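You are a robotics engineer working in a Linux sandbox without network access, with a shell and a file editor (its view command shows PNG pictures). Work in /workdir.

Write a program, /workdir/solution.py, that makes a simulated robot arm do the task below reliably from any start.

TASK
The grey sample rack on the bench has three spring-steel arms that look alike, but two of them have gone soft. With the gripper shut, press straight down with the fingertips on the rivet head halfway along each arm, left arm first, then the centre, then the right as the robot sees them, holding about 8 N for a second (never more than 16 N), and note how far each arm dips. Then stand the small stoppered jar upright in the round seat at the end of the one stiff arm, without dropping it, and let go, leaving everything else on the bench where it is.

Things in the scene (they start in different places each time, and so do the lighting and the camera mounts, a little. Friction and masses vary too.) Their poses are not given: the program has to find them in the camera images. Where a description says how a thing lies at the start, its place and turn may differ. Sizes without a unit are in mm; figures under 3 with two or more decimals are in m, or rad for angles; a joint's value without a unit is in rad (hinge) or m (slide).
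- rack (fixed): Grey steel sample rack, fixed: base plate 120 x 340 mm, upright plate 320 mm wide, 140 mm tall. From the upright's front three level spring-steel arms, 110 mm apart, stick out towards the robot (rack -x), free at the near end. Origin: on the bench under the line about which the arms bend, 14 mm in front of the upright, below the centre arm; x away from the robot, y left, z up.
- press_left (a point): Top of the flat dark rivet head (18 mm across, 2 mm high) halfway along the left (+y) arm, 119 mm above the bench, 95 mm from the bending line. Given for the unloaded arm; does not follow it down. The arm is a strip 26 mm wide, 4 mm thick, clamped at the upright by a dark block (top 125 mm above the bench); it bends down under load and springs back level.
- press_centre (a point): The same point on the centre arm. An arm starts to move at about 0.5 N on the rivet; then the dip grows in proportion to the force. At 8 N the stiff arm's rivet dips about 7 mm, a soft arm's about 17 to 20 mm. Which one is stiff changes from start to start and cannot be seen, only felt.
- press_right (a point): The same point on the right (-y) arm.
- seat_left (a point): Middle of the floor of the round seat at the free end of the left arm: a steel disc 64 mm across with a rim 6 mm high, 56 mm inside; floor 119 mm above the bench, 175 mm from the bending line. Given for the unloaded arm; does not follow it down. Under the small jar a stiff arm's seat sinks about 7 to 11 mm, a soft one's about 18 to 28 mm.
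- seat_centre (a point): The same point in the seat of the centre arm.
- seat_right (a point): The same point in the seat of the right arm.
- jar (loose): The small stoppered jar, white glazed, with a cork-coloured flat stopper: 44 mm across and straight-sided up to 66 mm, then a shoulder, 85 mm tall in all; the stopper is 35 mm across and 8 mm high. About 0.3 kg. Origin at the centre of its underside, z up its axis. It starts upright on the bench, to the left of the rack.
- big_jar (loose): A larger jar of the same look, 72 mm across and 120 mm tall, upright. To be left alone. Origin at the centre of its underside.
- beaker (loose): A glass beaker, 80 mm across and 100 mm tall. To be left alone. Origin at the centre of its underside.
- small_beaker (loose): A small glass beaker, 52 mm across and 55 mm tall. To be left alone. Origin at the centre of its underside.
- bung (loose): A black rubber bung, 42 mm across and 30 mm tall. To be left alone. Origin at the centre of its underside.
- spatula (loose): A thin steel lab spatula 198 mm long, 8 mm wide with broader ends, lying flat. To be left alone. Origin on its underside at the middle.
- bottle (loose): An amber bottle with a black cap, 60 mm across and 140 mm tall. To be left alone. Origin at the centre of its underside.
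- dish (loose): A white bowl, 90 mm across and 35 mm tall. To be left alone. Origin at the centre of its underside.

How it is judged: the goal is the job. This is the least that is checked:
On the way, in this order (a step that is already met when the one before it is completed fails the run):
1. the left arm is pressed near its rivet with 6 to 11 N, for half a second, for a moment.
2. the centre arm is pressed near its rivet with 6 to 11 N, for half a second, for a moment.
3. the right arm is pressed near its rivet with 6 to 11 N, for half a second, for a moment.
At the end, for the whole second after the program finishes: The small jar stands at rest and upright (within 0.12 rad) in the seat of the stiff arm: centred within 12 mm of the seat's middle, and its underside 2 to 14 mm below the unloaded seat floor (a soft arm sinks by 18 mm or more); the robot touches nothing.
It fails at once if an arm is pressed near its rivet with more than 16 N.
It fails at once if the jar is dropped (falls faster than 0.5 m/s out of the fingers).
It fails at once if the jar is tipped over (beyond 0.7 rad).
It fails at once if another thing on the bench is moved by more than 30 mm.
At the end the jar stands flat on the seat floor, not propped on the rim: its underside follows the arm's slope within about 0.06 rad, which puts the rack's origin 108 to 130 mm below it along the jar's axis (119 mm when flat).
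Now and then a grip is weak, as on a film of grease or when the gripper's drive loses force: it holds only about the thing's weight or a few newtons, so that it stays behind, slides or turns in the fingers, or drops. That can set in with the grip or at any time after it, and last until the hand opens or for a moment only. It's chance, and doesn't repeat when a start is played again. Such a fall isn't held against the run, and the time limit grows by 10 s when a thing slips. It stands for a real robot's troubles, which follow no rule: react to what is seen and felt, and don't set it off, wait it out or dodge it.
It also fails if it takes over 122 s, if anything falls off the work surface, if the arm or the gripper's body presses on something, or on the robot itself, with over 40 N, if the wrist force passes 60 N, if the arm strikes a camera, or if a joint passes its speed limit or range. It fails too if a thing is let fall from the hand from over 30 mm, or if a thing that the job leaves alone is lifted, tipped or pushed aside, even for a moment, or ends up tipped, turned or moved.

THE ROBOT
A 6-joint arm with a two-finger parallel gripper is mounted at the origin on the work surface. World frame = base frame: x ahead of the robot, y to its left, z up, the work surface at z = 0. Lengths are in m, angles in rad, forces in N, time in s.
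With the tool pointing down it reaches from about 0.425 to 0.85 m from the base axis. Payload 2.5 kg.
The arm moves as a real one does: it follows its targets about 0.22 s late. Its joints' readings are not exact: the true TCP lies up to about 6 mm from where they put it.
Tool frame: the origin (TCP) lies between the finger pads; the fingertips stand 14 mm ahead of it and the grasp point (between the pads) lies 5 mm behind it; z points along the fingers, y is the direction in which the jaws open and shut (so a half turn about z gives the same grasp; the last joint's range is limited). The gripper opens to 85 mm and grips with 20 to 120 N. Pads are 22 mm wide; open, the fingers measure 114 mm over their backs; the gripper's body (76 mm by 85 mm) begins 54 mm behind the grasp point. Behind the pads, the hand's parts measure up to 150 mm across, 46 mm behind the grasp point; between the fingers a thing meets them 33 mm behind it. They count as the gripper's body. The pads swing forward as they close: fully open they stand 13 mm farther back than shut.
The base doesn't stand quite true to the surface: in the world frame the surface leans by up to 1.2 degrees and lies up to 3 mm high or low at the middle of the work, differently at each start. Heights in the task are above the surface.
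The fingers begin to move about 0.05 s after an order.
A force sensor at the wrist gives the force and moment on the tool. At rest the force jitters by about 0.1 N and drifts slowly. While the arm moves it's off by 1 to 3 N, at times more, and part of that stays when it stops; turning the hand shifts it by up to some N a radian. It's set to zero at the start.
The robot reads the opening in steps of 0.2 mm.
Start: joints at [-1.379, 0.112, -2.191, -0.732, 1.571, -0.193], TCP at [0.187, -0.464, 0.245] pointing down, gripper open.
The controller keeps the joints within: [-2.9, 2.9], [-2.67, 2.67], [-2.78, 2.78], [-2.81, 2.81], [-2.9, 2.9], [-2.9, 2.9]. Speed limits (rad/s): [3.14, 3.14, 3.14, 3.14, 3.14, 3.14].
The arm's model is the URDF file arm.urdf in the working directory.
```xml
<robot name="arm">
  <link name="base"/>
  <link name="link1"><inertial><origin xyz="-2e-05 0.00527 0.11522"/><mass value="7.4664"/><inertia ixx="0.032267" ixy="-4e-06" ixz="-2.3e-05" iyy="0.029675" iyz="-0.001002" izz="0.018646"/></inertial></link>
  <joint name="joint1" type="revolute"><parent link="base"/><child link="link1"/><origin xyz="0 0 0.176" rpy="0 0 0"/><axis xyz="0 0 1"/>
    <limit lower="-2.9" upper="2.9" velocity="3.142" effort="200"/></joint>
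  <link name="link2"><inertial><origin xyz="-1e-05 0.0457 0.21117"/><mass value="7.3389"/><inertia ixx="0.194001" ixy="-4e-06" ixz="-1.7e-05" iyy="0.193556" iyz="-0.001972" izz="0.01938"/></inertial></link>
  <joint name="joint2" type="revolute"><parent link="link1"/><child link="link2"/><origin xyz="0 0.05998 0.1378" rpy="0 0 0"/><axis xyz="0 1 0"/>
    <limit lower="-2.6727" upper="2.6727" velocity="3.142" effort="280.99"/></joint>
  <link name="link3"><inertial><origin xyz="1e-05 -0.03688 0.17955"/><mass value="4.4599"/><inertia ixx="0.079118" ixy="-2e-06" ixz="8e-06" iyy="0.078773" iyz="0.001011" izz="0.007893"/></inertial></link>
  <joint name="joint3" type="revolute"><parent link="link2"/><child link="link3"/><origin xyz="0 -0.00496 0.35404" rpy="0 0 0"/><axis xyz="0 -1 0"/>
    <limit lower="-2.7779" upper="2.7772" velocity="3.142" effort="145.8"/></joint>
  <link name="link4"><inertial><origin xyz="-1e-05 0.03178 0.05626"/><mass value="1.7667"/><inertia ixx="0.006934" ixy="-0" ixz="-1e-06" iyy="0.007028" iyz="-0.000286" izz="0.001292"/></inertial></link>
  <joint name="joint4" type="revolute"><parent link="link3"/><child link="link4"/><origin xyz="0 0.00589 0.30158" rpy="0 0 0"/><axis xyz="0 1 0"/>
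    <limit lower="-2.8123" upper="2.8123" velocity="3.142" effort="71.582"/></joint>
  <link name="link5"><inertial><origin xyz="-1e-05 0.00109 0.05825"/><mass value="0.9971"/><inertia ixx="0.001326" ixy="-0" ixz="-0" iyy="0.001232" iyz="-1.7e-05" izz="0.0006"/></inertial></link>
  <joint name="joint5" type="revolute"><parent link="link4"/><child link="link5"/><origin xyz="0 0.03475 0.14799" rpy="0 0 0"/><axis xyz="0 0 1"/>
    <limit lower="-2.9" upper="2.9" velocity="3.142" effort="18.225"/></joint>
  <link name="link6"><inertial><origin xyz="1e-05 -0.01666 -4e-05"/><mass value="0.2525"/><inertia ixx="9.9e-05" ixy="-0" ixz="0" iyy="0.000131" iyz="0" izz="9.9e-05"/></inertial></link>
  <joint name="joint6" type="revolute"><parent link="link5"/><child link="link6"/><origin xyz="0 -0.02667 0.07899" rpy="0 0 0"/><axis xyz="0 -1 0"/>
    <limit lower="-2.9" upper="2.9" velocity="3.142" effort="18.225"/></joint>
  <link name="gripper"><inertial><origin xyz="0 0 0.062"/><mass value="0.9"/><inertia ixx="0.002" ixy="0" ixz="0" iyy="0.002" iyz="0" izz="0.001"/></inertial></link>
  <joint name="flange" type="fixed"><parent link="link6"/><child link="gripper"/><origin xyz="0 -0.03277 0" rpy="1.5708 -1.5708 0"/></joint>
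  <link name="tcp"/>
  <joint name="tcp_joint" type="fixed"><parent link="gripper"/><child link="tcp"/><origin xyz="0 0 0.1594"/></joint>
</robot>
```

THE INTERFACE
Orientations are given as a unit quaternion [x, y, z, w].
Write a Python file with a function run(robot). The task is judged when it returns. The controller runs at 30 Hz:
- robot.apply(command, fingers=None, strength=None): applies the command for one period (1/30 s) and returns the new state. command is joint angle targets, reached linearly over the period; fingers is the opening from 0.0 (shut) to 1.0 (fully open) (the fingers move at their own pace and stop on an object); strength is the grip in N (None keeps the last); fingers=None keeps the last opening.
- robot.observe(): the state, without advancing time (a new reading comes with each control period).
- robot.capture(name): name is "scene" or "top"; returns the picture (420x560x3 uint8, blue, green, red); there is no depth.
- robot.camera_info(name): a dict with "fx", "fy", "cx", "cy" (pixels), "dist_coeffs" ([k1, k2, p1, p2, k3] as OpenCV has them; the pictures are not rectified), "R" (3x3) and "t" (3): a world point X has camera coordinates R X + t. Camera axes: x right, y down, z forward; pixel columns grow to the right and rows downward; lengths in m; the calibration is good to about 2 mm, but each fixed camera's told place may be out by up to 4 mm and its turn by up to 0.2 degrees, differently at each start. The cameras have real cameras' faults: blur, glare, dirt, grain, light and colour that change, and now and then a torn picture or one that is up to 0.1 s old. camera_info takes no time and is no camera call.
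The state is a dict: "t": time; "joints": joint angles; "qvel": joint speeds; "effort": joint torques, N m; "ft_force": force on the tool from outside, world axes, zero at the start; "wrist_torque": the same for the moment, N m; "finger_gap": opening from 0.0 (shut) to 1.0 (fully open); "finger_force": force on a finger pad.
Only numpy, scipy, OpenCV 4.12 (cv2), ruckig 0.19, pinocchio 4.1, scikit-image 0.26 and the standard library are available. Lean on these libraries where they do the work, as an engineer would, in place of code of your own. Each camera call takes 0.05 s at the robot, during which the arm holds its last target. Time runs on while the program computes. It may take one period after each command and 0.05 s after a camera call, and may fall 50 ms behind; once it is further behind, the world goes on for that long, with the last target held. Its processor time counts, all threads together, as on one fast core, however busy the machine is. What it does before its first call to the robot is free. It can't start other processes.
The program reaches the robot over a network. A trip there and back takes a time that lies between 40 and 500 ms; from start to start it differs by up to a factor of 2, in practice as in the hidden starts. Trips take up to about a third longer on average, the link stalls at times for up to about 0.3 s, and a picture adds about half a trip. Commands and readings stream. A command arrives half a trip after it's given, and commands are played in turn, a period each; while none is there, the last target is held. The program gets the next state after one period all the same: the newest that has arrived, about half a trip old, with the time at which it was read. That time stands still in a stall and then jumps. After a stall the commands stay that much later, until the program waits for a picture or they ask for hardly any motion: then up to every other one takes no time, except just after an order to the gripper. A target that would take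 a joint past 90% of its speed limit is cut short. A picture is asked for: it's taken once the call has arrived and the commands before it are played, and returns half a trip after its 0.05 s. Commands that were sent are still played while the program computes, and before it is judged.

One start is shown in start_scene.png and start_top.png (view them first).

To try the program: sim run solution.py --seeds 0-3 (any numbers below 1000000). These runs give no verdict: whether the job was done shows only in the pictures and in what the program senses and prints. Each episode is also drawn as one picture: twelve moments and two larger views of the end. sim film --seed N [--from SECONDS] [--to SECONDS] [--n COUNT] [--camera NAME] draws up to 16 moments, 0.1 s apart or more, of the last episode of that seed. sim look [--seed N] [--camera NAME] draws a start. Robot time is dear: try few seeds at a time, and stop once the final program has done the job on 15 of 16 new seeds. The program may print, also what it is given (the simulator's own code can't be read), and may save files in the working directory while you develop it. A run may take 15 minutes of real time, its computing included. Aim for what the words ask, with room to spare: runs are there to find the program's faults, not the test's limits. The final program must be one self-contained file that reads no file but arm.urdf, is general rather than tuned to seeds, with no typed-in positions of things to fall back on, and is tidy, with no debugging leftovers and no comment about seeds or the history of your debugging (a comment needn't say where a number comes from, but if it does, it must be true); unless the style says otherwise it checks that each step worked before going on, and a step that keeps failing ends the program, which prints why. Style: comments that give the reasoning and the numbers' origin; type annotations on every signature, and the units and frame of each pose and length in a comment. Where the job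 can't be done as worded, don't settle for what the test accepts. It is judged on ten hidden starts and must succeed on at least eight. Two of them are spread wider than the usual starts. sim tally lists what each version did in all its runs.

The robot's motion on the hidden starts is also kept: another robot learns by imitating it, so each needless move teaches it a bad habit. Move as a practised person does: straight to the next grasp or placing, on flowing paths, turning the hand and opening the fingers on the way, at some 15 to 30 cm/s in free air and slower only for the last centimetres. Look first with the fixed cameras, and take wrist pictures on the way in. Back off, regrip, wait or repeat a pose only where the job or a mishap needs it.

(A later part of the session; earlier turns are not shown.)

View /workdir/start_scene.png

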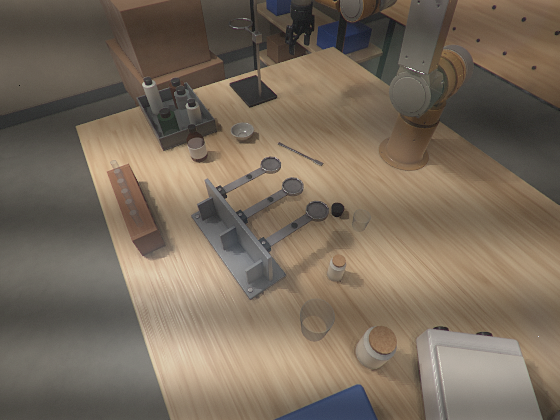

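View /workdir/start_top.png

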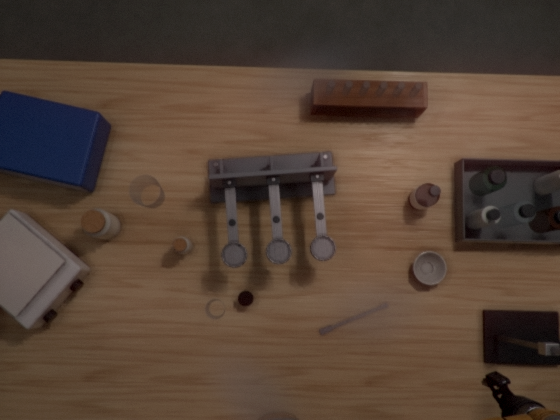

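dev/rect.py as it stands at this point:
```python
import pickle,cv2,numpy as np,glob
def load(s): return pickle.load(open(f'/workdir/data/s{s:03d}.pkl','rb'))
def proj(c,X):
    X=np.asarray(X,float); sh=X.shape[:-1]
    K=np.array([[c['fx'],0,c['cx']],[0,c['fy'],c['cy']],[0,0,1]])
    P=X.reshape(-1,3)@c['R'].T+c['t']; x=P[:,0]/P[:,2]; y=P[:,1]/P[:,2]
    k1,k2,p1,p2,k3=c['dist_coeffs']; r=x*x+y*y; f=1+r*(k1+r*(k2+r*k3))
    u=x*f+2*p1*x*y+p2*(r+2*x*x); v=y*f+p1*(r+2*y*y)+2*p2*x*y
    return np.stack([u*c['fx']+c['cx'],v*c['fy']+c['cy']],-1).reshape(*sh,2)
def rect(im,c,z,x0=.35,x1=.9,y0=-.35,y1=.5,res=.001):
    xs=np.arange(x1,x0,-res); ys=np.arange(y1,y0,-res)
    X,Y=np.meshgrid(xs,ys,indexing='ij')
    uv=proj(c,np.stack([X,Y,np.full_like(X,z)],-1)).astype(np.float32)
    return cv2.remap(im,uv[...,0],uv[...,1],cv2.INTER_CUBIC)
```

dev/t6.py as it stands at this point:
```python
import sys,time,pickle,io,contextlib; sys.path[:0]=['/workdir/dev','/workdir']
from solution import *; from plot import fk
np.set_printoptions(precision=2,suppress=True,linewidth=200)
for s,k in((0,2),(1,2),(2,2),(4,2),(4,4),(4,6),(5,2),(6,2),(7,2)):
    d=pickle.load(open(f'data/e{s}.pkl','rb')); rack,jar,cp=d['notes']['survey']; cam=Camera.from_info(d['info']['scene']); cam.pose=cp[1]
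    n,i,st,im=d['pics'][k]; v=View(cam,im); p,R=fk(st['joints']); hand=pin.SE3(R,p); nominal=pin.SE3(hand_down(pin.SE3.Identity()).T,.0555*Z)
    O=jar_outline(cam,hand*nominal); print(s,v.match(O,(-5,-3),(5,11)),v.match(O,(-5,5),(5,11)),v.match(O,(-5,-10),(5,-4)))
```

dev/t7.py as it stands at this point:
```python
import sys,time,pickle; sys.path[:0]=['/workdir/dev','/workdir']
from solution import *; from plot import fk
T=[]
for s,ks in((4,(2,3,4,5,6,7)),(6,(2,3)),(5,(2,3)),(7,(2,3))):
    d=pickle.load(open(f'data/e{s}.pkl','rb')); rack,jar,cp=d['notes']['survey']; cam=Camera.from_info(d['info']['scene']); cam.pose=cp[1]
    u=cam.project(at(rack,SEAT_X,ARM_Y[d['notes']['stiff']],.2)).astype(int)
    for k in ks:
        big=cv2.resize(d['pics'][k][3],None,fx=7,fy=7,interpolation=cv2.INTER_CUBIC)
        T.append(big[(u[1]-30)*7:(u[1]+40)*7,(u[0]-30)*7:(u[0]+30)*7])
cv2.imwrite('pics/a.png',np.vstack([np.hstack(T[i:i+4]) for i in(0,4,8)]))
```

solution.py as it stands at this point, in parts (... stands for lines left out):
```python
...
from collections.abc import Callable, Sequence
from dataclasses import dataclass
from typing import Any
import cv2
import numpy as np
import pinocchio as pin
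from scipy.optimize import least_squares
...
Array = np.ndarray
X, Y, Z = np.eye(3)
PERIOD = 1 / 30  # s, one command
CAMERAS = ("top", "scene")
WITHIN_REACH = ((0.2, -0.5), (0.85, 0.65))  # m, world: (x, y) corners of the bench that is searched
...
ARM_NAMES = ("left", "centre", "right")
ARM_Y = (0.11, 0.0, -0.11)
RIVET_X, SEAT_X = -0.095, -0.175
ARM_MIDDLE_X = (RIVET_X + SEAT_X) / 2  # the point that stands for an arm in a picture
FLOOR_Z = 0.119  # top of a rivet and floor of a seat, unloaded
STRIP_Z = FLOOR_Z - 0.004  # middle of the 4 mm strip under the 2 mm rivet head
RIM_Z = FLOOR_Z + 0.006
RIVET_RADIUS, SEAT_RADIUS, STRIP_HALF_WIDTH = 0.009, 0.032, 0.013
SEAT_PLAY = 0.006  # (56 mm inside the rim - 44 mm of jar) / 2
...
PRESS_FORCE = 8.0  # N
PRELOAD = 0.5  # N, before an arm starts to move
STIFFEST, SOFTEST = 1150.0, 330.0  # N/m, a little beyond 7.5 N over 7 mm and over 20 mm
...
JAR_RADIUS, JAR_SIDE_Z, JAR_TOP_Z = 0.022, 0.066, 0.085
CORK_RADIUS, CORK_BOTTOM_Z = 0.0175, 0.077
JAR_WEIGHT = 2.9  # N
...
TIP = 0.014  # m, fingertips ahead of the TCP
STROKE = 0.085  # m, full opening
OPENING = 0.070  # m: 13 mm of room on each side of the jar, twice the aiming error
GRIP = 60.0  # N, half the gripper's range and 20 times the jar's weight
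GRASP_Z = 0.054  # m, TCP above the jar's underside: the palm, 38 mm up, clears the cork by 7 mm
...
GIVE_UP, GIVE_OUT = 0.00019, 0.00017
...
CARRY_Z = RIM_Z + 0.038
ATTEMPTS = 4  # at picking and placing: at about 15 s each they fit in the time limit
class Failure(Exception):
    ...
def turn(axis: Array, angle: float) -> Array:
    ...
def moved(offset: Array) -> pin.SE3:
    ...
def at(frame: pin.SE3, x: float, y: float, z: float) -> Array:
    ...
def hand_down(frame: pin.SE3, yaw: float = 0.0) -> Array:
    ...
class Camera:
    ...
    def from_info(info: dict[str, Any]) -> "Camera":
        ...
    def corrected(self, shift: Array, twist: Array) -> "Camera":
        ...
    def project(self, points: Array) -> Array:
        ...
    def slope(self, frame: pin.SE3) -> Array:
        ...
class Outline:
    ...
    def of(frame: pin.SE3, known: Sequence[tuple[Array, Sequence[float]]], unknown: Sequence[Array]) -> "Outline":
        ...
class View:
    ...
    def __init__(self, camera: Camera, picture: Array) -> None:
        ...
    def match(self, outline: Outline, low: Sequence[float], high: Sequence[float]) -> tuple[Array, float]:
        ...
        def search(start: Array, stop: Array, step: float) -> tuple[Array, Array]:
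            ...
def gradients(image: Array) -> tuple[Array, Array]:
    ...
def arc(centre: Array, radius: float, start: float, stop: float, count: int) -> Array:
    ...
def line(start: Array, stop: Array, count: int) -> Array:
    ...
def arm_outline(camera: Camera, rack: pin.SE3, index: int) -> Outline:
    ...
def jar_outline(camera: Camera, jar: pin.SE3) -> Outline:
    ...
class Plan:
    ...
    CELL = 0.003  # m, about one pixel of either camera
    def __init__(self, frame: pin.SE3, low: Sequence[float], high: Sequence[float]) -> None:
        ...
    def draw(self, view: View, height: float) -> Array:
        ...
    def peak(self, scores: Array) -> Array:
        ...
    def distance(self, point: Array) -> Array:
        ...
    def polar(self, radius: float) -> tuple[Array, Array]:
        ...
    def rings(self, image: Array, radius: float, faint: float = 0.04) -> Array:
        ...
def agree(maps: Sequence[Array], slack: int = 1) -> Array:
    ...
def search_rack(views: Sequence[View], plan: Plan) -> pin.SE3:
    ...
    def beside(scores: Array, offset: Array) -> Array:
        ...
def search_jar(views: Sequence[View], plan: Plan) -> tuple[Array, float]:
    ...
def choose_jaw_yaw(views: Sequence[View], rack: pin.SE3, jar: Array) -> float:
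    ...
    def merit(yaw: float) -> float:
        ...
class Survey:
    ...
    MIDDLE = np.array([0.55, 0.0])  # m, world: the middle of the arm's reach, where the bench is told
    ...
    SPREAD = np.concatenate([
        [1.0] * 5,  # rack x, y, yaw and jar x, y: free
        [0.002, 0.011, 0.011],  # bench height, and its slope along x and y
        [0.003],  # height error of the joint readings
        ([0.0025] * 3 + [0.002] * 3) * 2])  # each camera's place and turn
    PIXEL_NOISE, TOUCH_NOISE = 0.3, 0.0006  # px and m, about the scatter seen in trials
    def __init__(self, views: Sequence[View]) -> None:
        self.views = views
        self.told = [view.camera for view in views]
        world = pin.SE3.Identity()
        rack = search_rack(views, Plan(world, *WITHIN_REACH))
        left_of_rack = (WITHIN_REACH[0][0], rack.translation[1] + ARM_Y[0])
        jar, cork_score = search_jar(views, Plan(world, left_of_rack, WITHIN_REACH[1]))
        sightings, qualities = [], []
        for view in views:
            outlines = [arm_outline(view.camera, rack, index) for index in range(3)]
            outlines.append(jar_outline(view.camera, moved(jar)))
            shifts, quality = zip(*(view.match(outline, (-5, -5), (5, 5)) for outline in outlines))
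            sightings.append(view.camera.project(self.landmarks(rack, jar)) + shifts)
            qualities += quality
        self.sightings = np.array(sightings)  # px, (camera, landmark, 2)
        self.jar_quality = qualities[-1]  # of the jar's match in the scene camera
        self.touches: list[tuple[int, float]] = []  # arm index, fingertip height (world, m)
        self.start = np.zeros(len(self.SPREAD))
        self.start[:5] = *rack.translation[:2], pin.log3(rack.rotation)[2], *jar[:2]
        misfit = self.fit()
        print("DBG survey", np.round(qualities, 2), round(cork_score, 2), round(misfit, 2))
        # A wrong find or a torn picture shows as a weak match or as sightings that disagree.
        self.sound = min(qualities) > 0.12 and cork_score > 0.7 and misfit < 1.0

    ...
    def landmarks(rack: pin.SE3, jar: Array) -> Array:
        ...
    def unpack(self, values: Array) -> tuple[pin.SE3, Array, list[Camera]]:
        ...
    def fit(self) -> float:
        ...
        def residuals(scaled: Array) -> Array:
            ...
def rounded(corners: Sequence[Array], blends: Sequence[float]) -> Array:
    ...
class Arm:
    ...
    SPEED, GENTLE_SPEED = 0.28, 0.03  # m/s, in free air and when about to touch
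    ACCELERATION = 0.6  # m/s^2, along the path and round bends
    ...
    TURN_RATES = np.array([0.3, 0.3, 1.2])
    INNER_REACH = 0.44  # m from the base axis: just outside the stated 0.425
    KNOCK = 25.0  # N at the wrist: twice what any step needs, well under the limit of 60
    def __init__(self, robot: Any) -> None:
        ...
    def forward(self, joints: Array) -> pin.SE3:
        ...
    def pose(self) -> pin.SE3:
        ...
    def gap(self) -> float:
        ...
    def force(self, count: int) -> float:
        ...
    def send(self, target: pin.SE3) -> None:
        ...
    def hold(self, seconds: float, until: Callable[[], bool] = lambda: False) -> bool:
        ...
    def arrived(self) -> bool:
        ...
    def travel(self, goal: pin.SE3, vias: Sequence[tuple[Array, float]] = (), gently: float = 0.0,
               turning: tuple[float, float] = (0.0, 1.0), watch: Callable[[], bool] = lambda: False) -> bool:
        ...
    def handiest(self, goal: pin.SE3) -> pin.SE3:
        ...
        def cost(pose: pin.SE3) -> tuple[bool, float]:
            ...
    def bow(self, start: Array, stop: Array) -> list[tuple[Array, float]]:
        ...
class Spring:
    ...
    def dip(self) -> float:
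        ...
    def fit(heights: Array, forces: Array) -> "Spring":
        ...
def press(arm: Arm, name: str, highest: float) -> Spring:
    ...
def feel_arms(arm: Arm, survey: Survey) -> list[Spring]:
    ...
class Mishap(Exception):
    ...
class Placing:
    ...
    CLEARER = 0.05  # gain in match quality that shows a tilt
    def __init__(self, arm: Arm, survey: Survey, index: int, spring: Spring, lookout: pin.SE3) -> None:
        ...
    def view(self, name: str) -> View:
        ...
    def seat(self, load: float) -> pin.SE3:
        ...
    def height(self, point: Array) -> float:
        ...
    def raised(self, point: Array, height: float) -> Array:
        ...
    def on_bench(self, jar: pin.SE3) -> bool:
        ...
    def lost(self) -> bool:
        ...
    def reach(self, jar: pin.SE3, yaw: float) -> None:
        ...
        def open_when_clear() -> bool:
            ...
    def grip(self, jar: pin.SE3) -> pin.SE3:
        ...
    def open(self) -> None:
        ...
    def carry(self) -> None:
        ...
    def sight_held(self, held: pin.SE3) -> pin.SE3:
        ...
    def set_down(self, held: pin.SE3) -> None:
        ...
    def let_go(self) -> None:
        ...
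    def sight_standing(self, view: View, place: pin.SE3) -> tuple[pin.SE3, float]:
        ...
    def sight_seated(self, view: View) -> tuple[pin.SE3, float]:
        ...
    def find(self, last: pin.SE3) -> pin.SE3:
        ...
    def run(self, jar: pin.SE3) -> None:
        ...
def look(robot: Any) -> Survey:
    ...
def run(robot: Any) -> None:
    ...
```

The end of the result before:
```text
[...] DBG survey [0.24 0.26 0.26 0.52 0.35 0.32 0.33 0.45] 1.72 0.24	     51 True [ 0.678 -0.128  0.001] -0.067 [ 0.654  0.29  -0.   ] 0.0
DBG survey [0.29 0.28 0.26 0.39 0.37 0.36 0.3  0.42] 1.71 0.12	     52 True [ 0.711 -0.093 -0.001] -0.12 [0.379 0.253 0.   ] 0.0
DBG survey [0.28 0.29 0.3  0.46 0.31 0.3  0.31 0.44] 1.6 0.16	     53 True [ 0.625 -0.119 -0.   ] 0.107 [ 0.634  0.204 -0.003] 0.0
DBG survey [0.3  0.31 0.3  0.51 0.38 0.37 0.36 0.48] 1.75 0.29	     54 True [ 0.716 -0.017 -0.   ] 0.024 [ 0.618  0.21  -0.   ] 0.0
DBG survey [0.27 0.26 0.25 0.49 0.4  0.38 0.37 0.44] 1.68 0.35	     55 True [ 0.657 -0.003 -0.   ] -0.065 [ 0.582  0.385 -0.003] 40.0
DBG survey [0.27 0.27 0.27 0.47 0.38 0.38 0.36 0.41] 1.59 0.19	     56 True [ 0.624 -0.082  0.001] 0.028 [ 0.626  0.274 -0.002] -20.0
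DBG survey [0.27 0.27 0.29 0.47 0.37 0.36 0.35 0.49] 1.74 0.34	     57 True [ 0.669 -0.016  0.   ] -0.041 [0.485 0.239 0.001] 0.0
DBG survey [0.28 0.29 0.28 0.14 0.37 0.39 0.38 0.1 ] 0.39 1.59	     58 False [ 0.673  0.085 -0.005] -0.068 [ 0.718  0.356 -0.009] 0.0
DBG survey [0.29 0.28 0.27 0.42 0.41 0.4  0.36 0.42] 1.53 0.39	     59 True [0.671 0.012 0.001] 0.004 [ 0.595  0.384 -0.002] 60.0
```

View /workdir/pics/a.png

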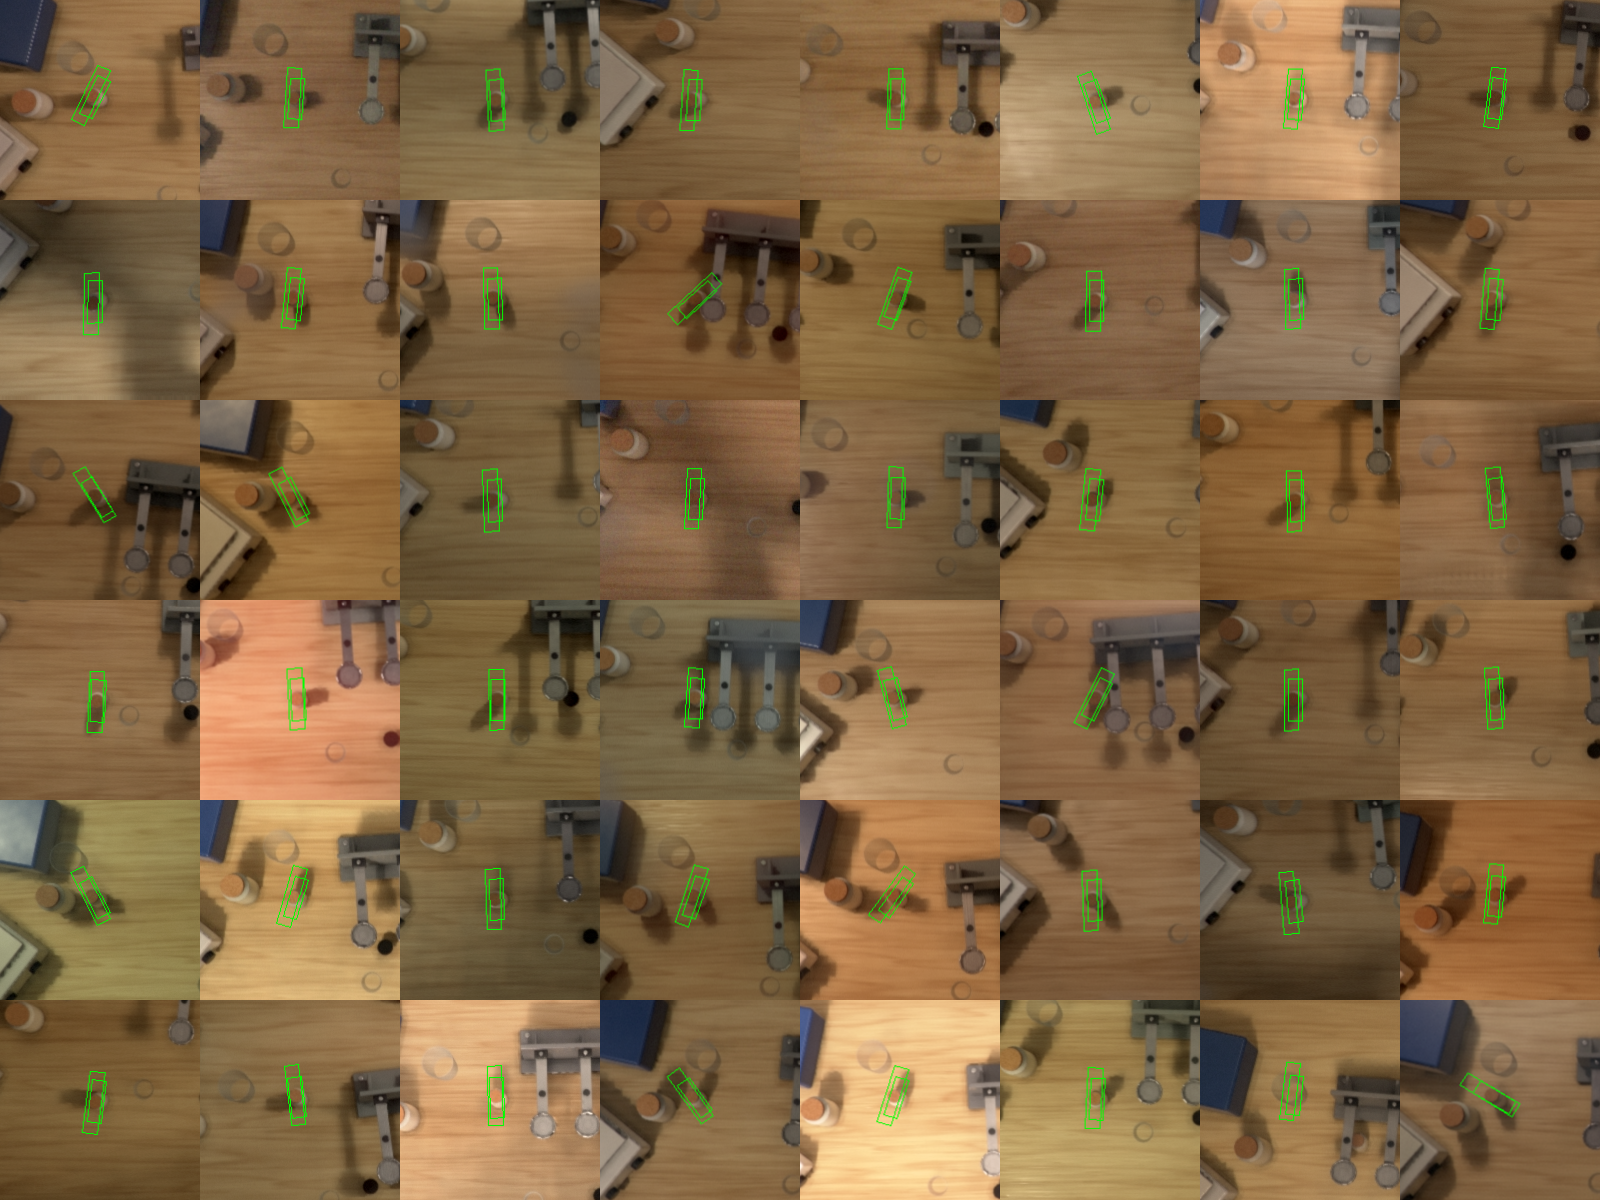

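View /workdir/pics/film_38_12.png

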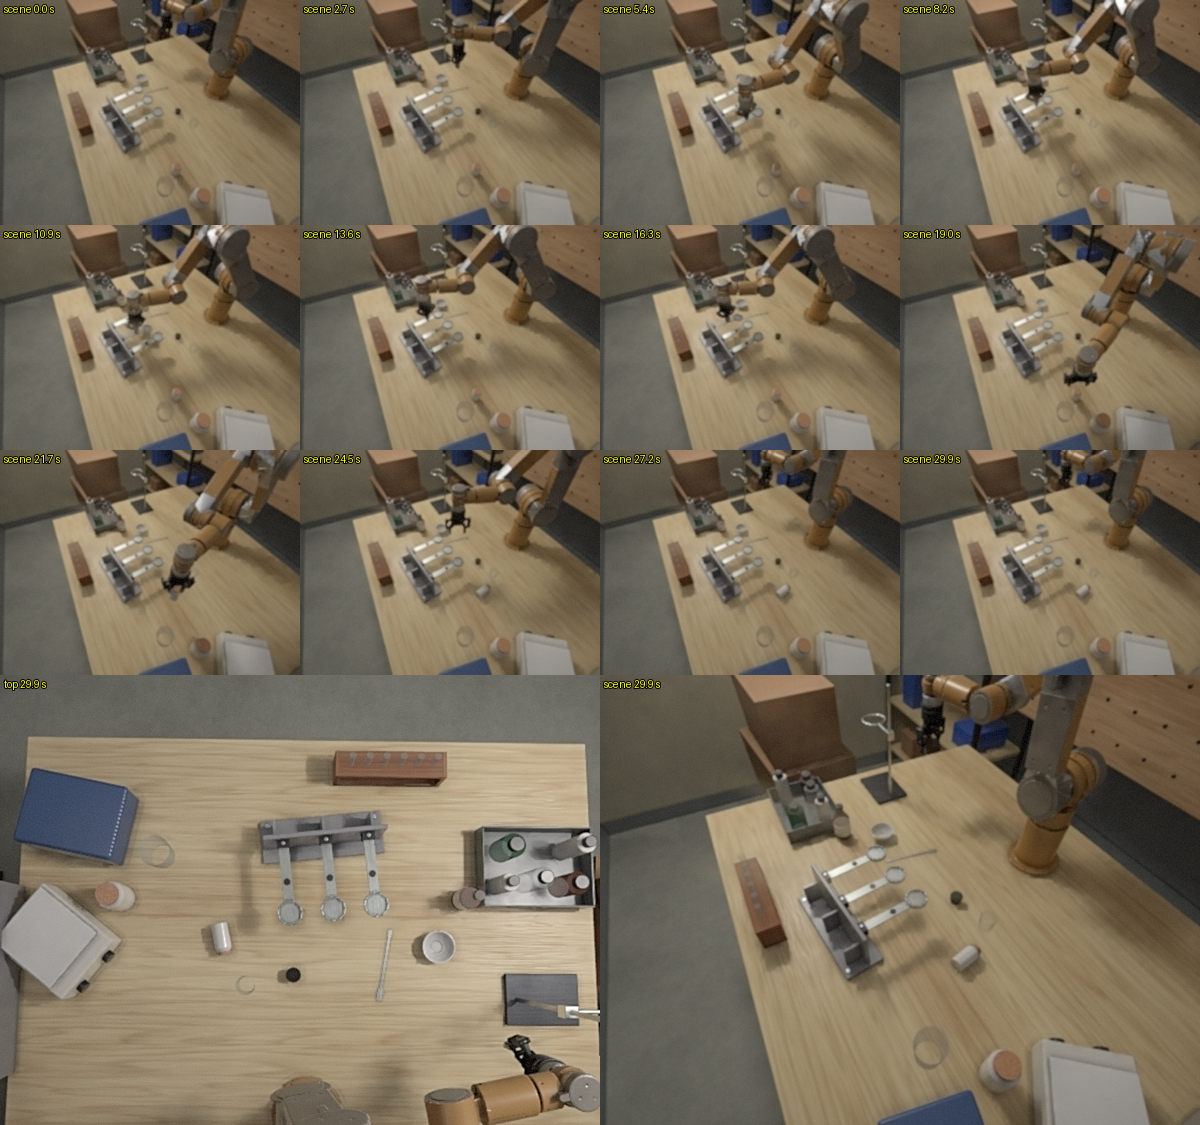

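```bash
cd /workdir; sed -i 's/rack.translation\[1\] + ARM_Y\[0\])/rack.translation[1] - 0.05)/' solution.py; cat > dev/t9.py <<'E'
import sys,time,io,contextlib; sys.path[:0]=['/workdir/dev','/workdir']
from solution import *; from rect import load
np.set_printoptions(suppress=True,linewidth=200)
T=[];A=[]
for s in range(60):
    d=load(s)
    with contextlib.redirect_stdout(io.StringIO()): S=Survey([View(Camera.from_info(d['info'][n]),d[n][0]) for n in('top','scene')])
    r=S.rack.actInv(S.jar); A.append([s,*r[:2]*1e3,*S.jar[:2]*1e3,*S.rack.translation[:2]*1e3,S.sound])
    if s in(23,41,58,39,44,59):
        for c,n in zip(S.cameras,('top','scene')):
            u=c.project(S.jar+.05*Z); T.append(cv2.resize(cv2.getRectSubPix(d[n][0],(110,110),(float(u[0]),float(u[1]))),None,fx=4,fy=4,interpolation=cv2.INTER_CUBIC))
A=np.array(A); print(A[np.argsort(A[:,2])][:14].round()); print(A.min(0).round(),A.max(0).round())
cv2.imwrite('pics/a.png',np.vstack([np.hstack(T[i:i+4]) for i in range(0,len(T),4)]))
E
python dev/t9.py
```

View /workdir/pics/a.png

```text
[[  58.  -92.   78.  590.  168.  676.   84.    0.]
 [  23. -152.  162.  474.  239.  610.   63.    1.]
 [  41. -117.  165.  467.  237.  597.   82.    1.]
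 [  39. -127.  190.  502.  242.  620.   47.    1.]
 [   5. -131.  228.  503.  239.  623.    5.    1.]
 [  54.  -93.  230.  618.  210.  716.  -17.    1.]
 [  11. -247.  240.  482.  195.  700.  -71.    1.]
 [  28.  -25.  241.  618.  235.  615.   -7.    1.]
 [  37. -222.  244.  484.  185.  717.  -48.    1.]
 [  57. -194.  247.  485.  239.  669.  -16.    1.]
 [  38. -200.  255.  427.  164.  635.  -86.    1.]
 [  14. -218.  257.  436.  217.  676.  -20.    1.]
 [  18. -165.  274.  458.  271.  614.   -9.    1.]
 [   6. -132.  276.  498.  369.  608.   84.    1.]]
[   0. -390.   78.  311.  164.  594. -209.    0.] [ 59.  43. 557. 654. 418. 721.  84.   1.]
```

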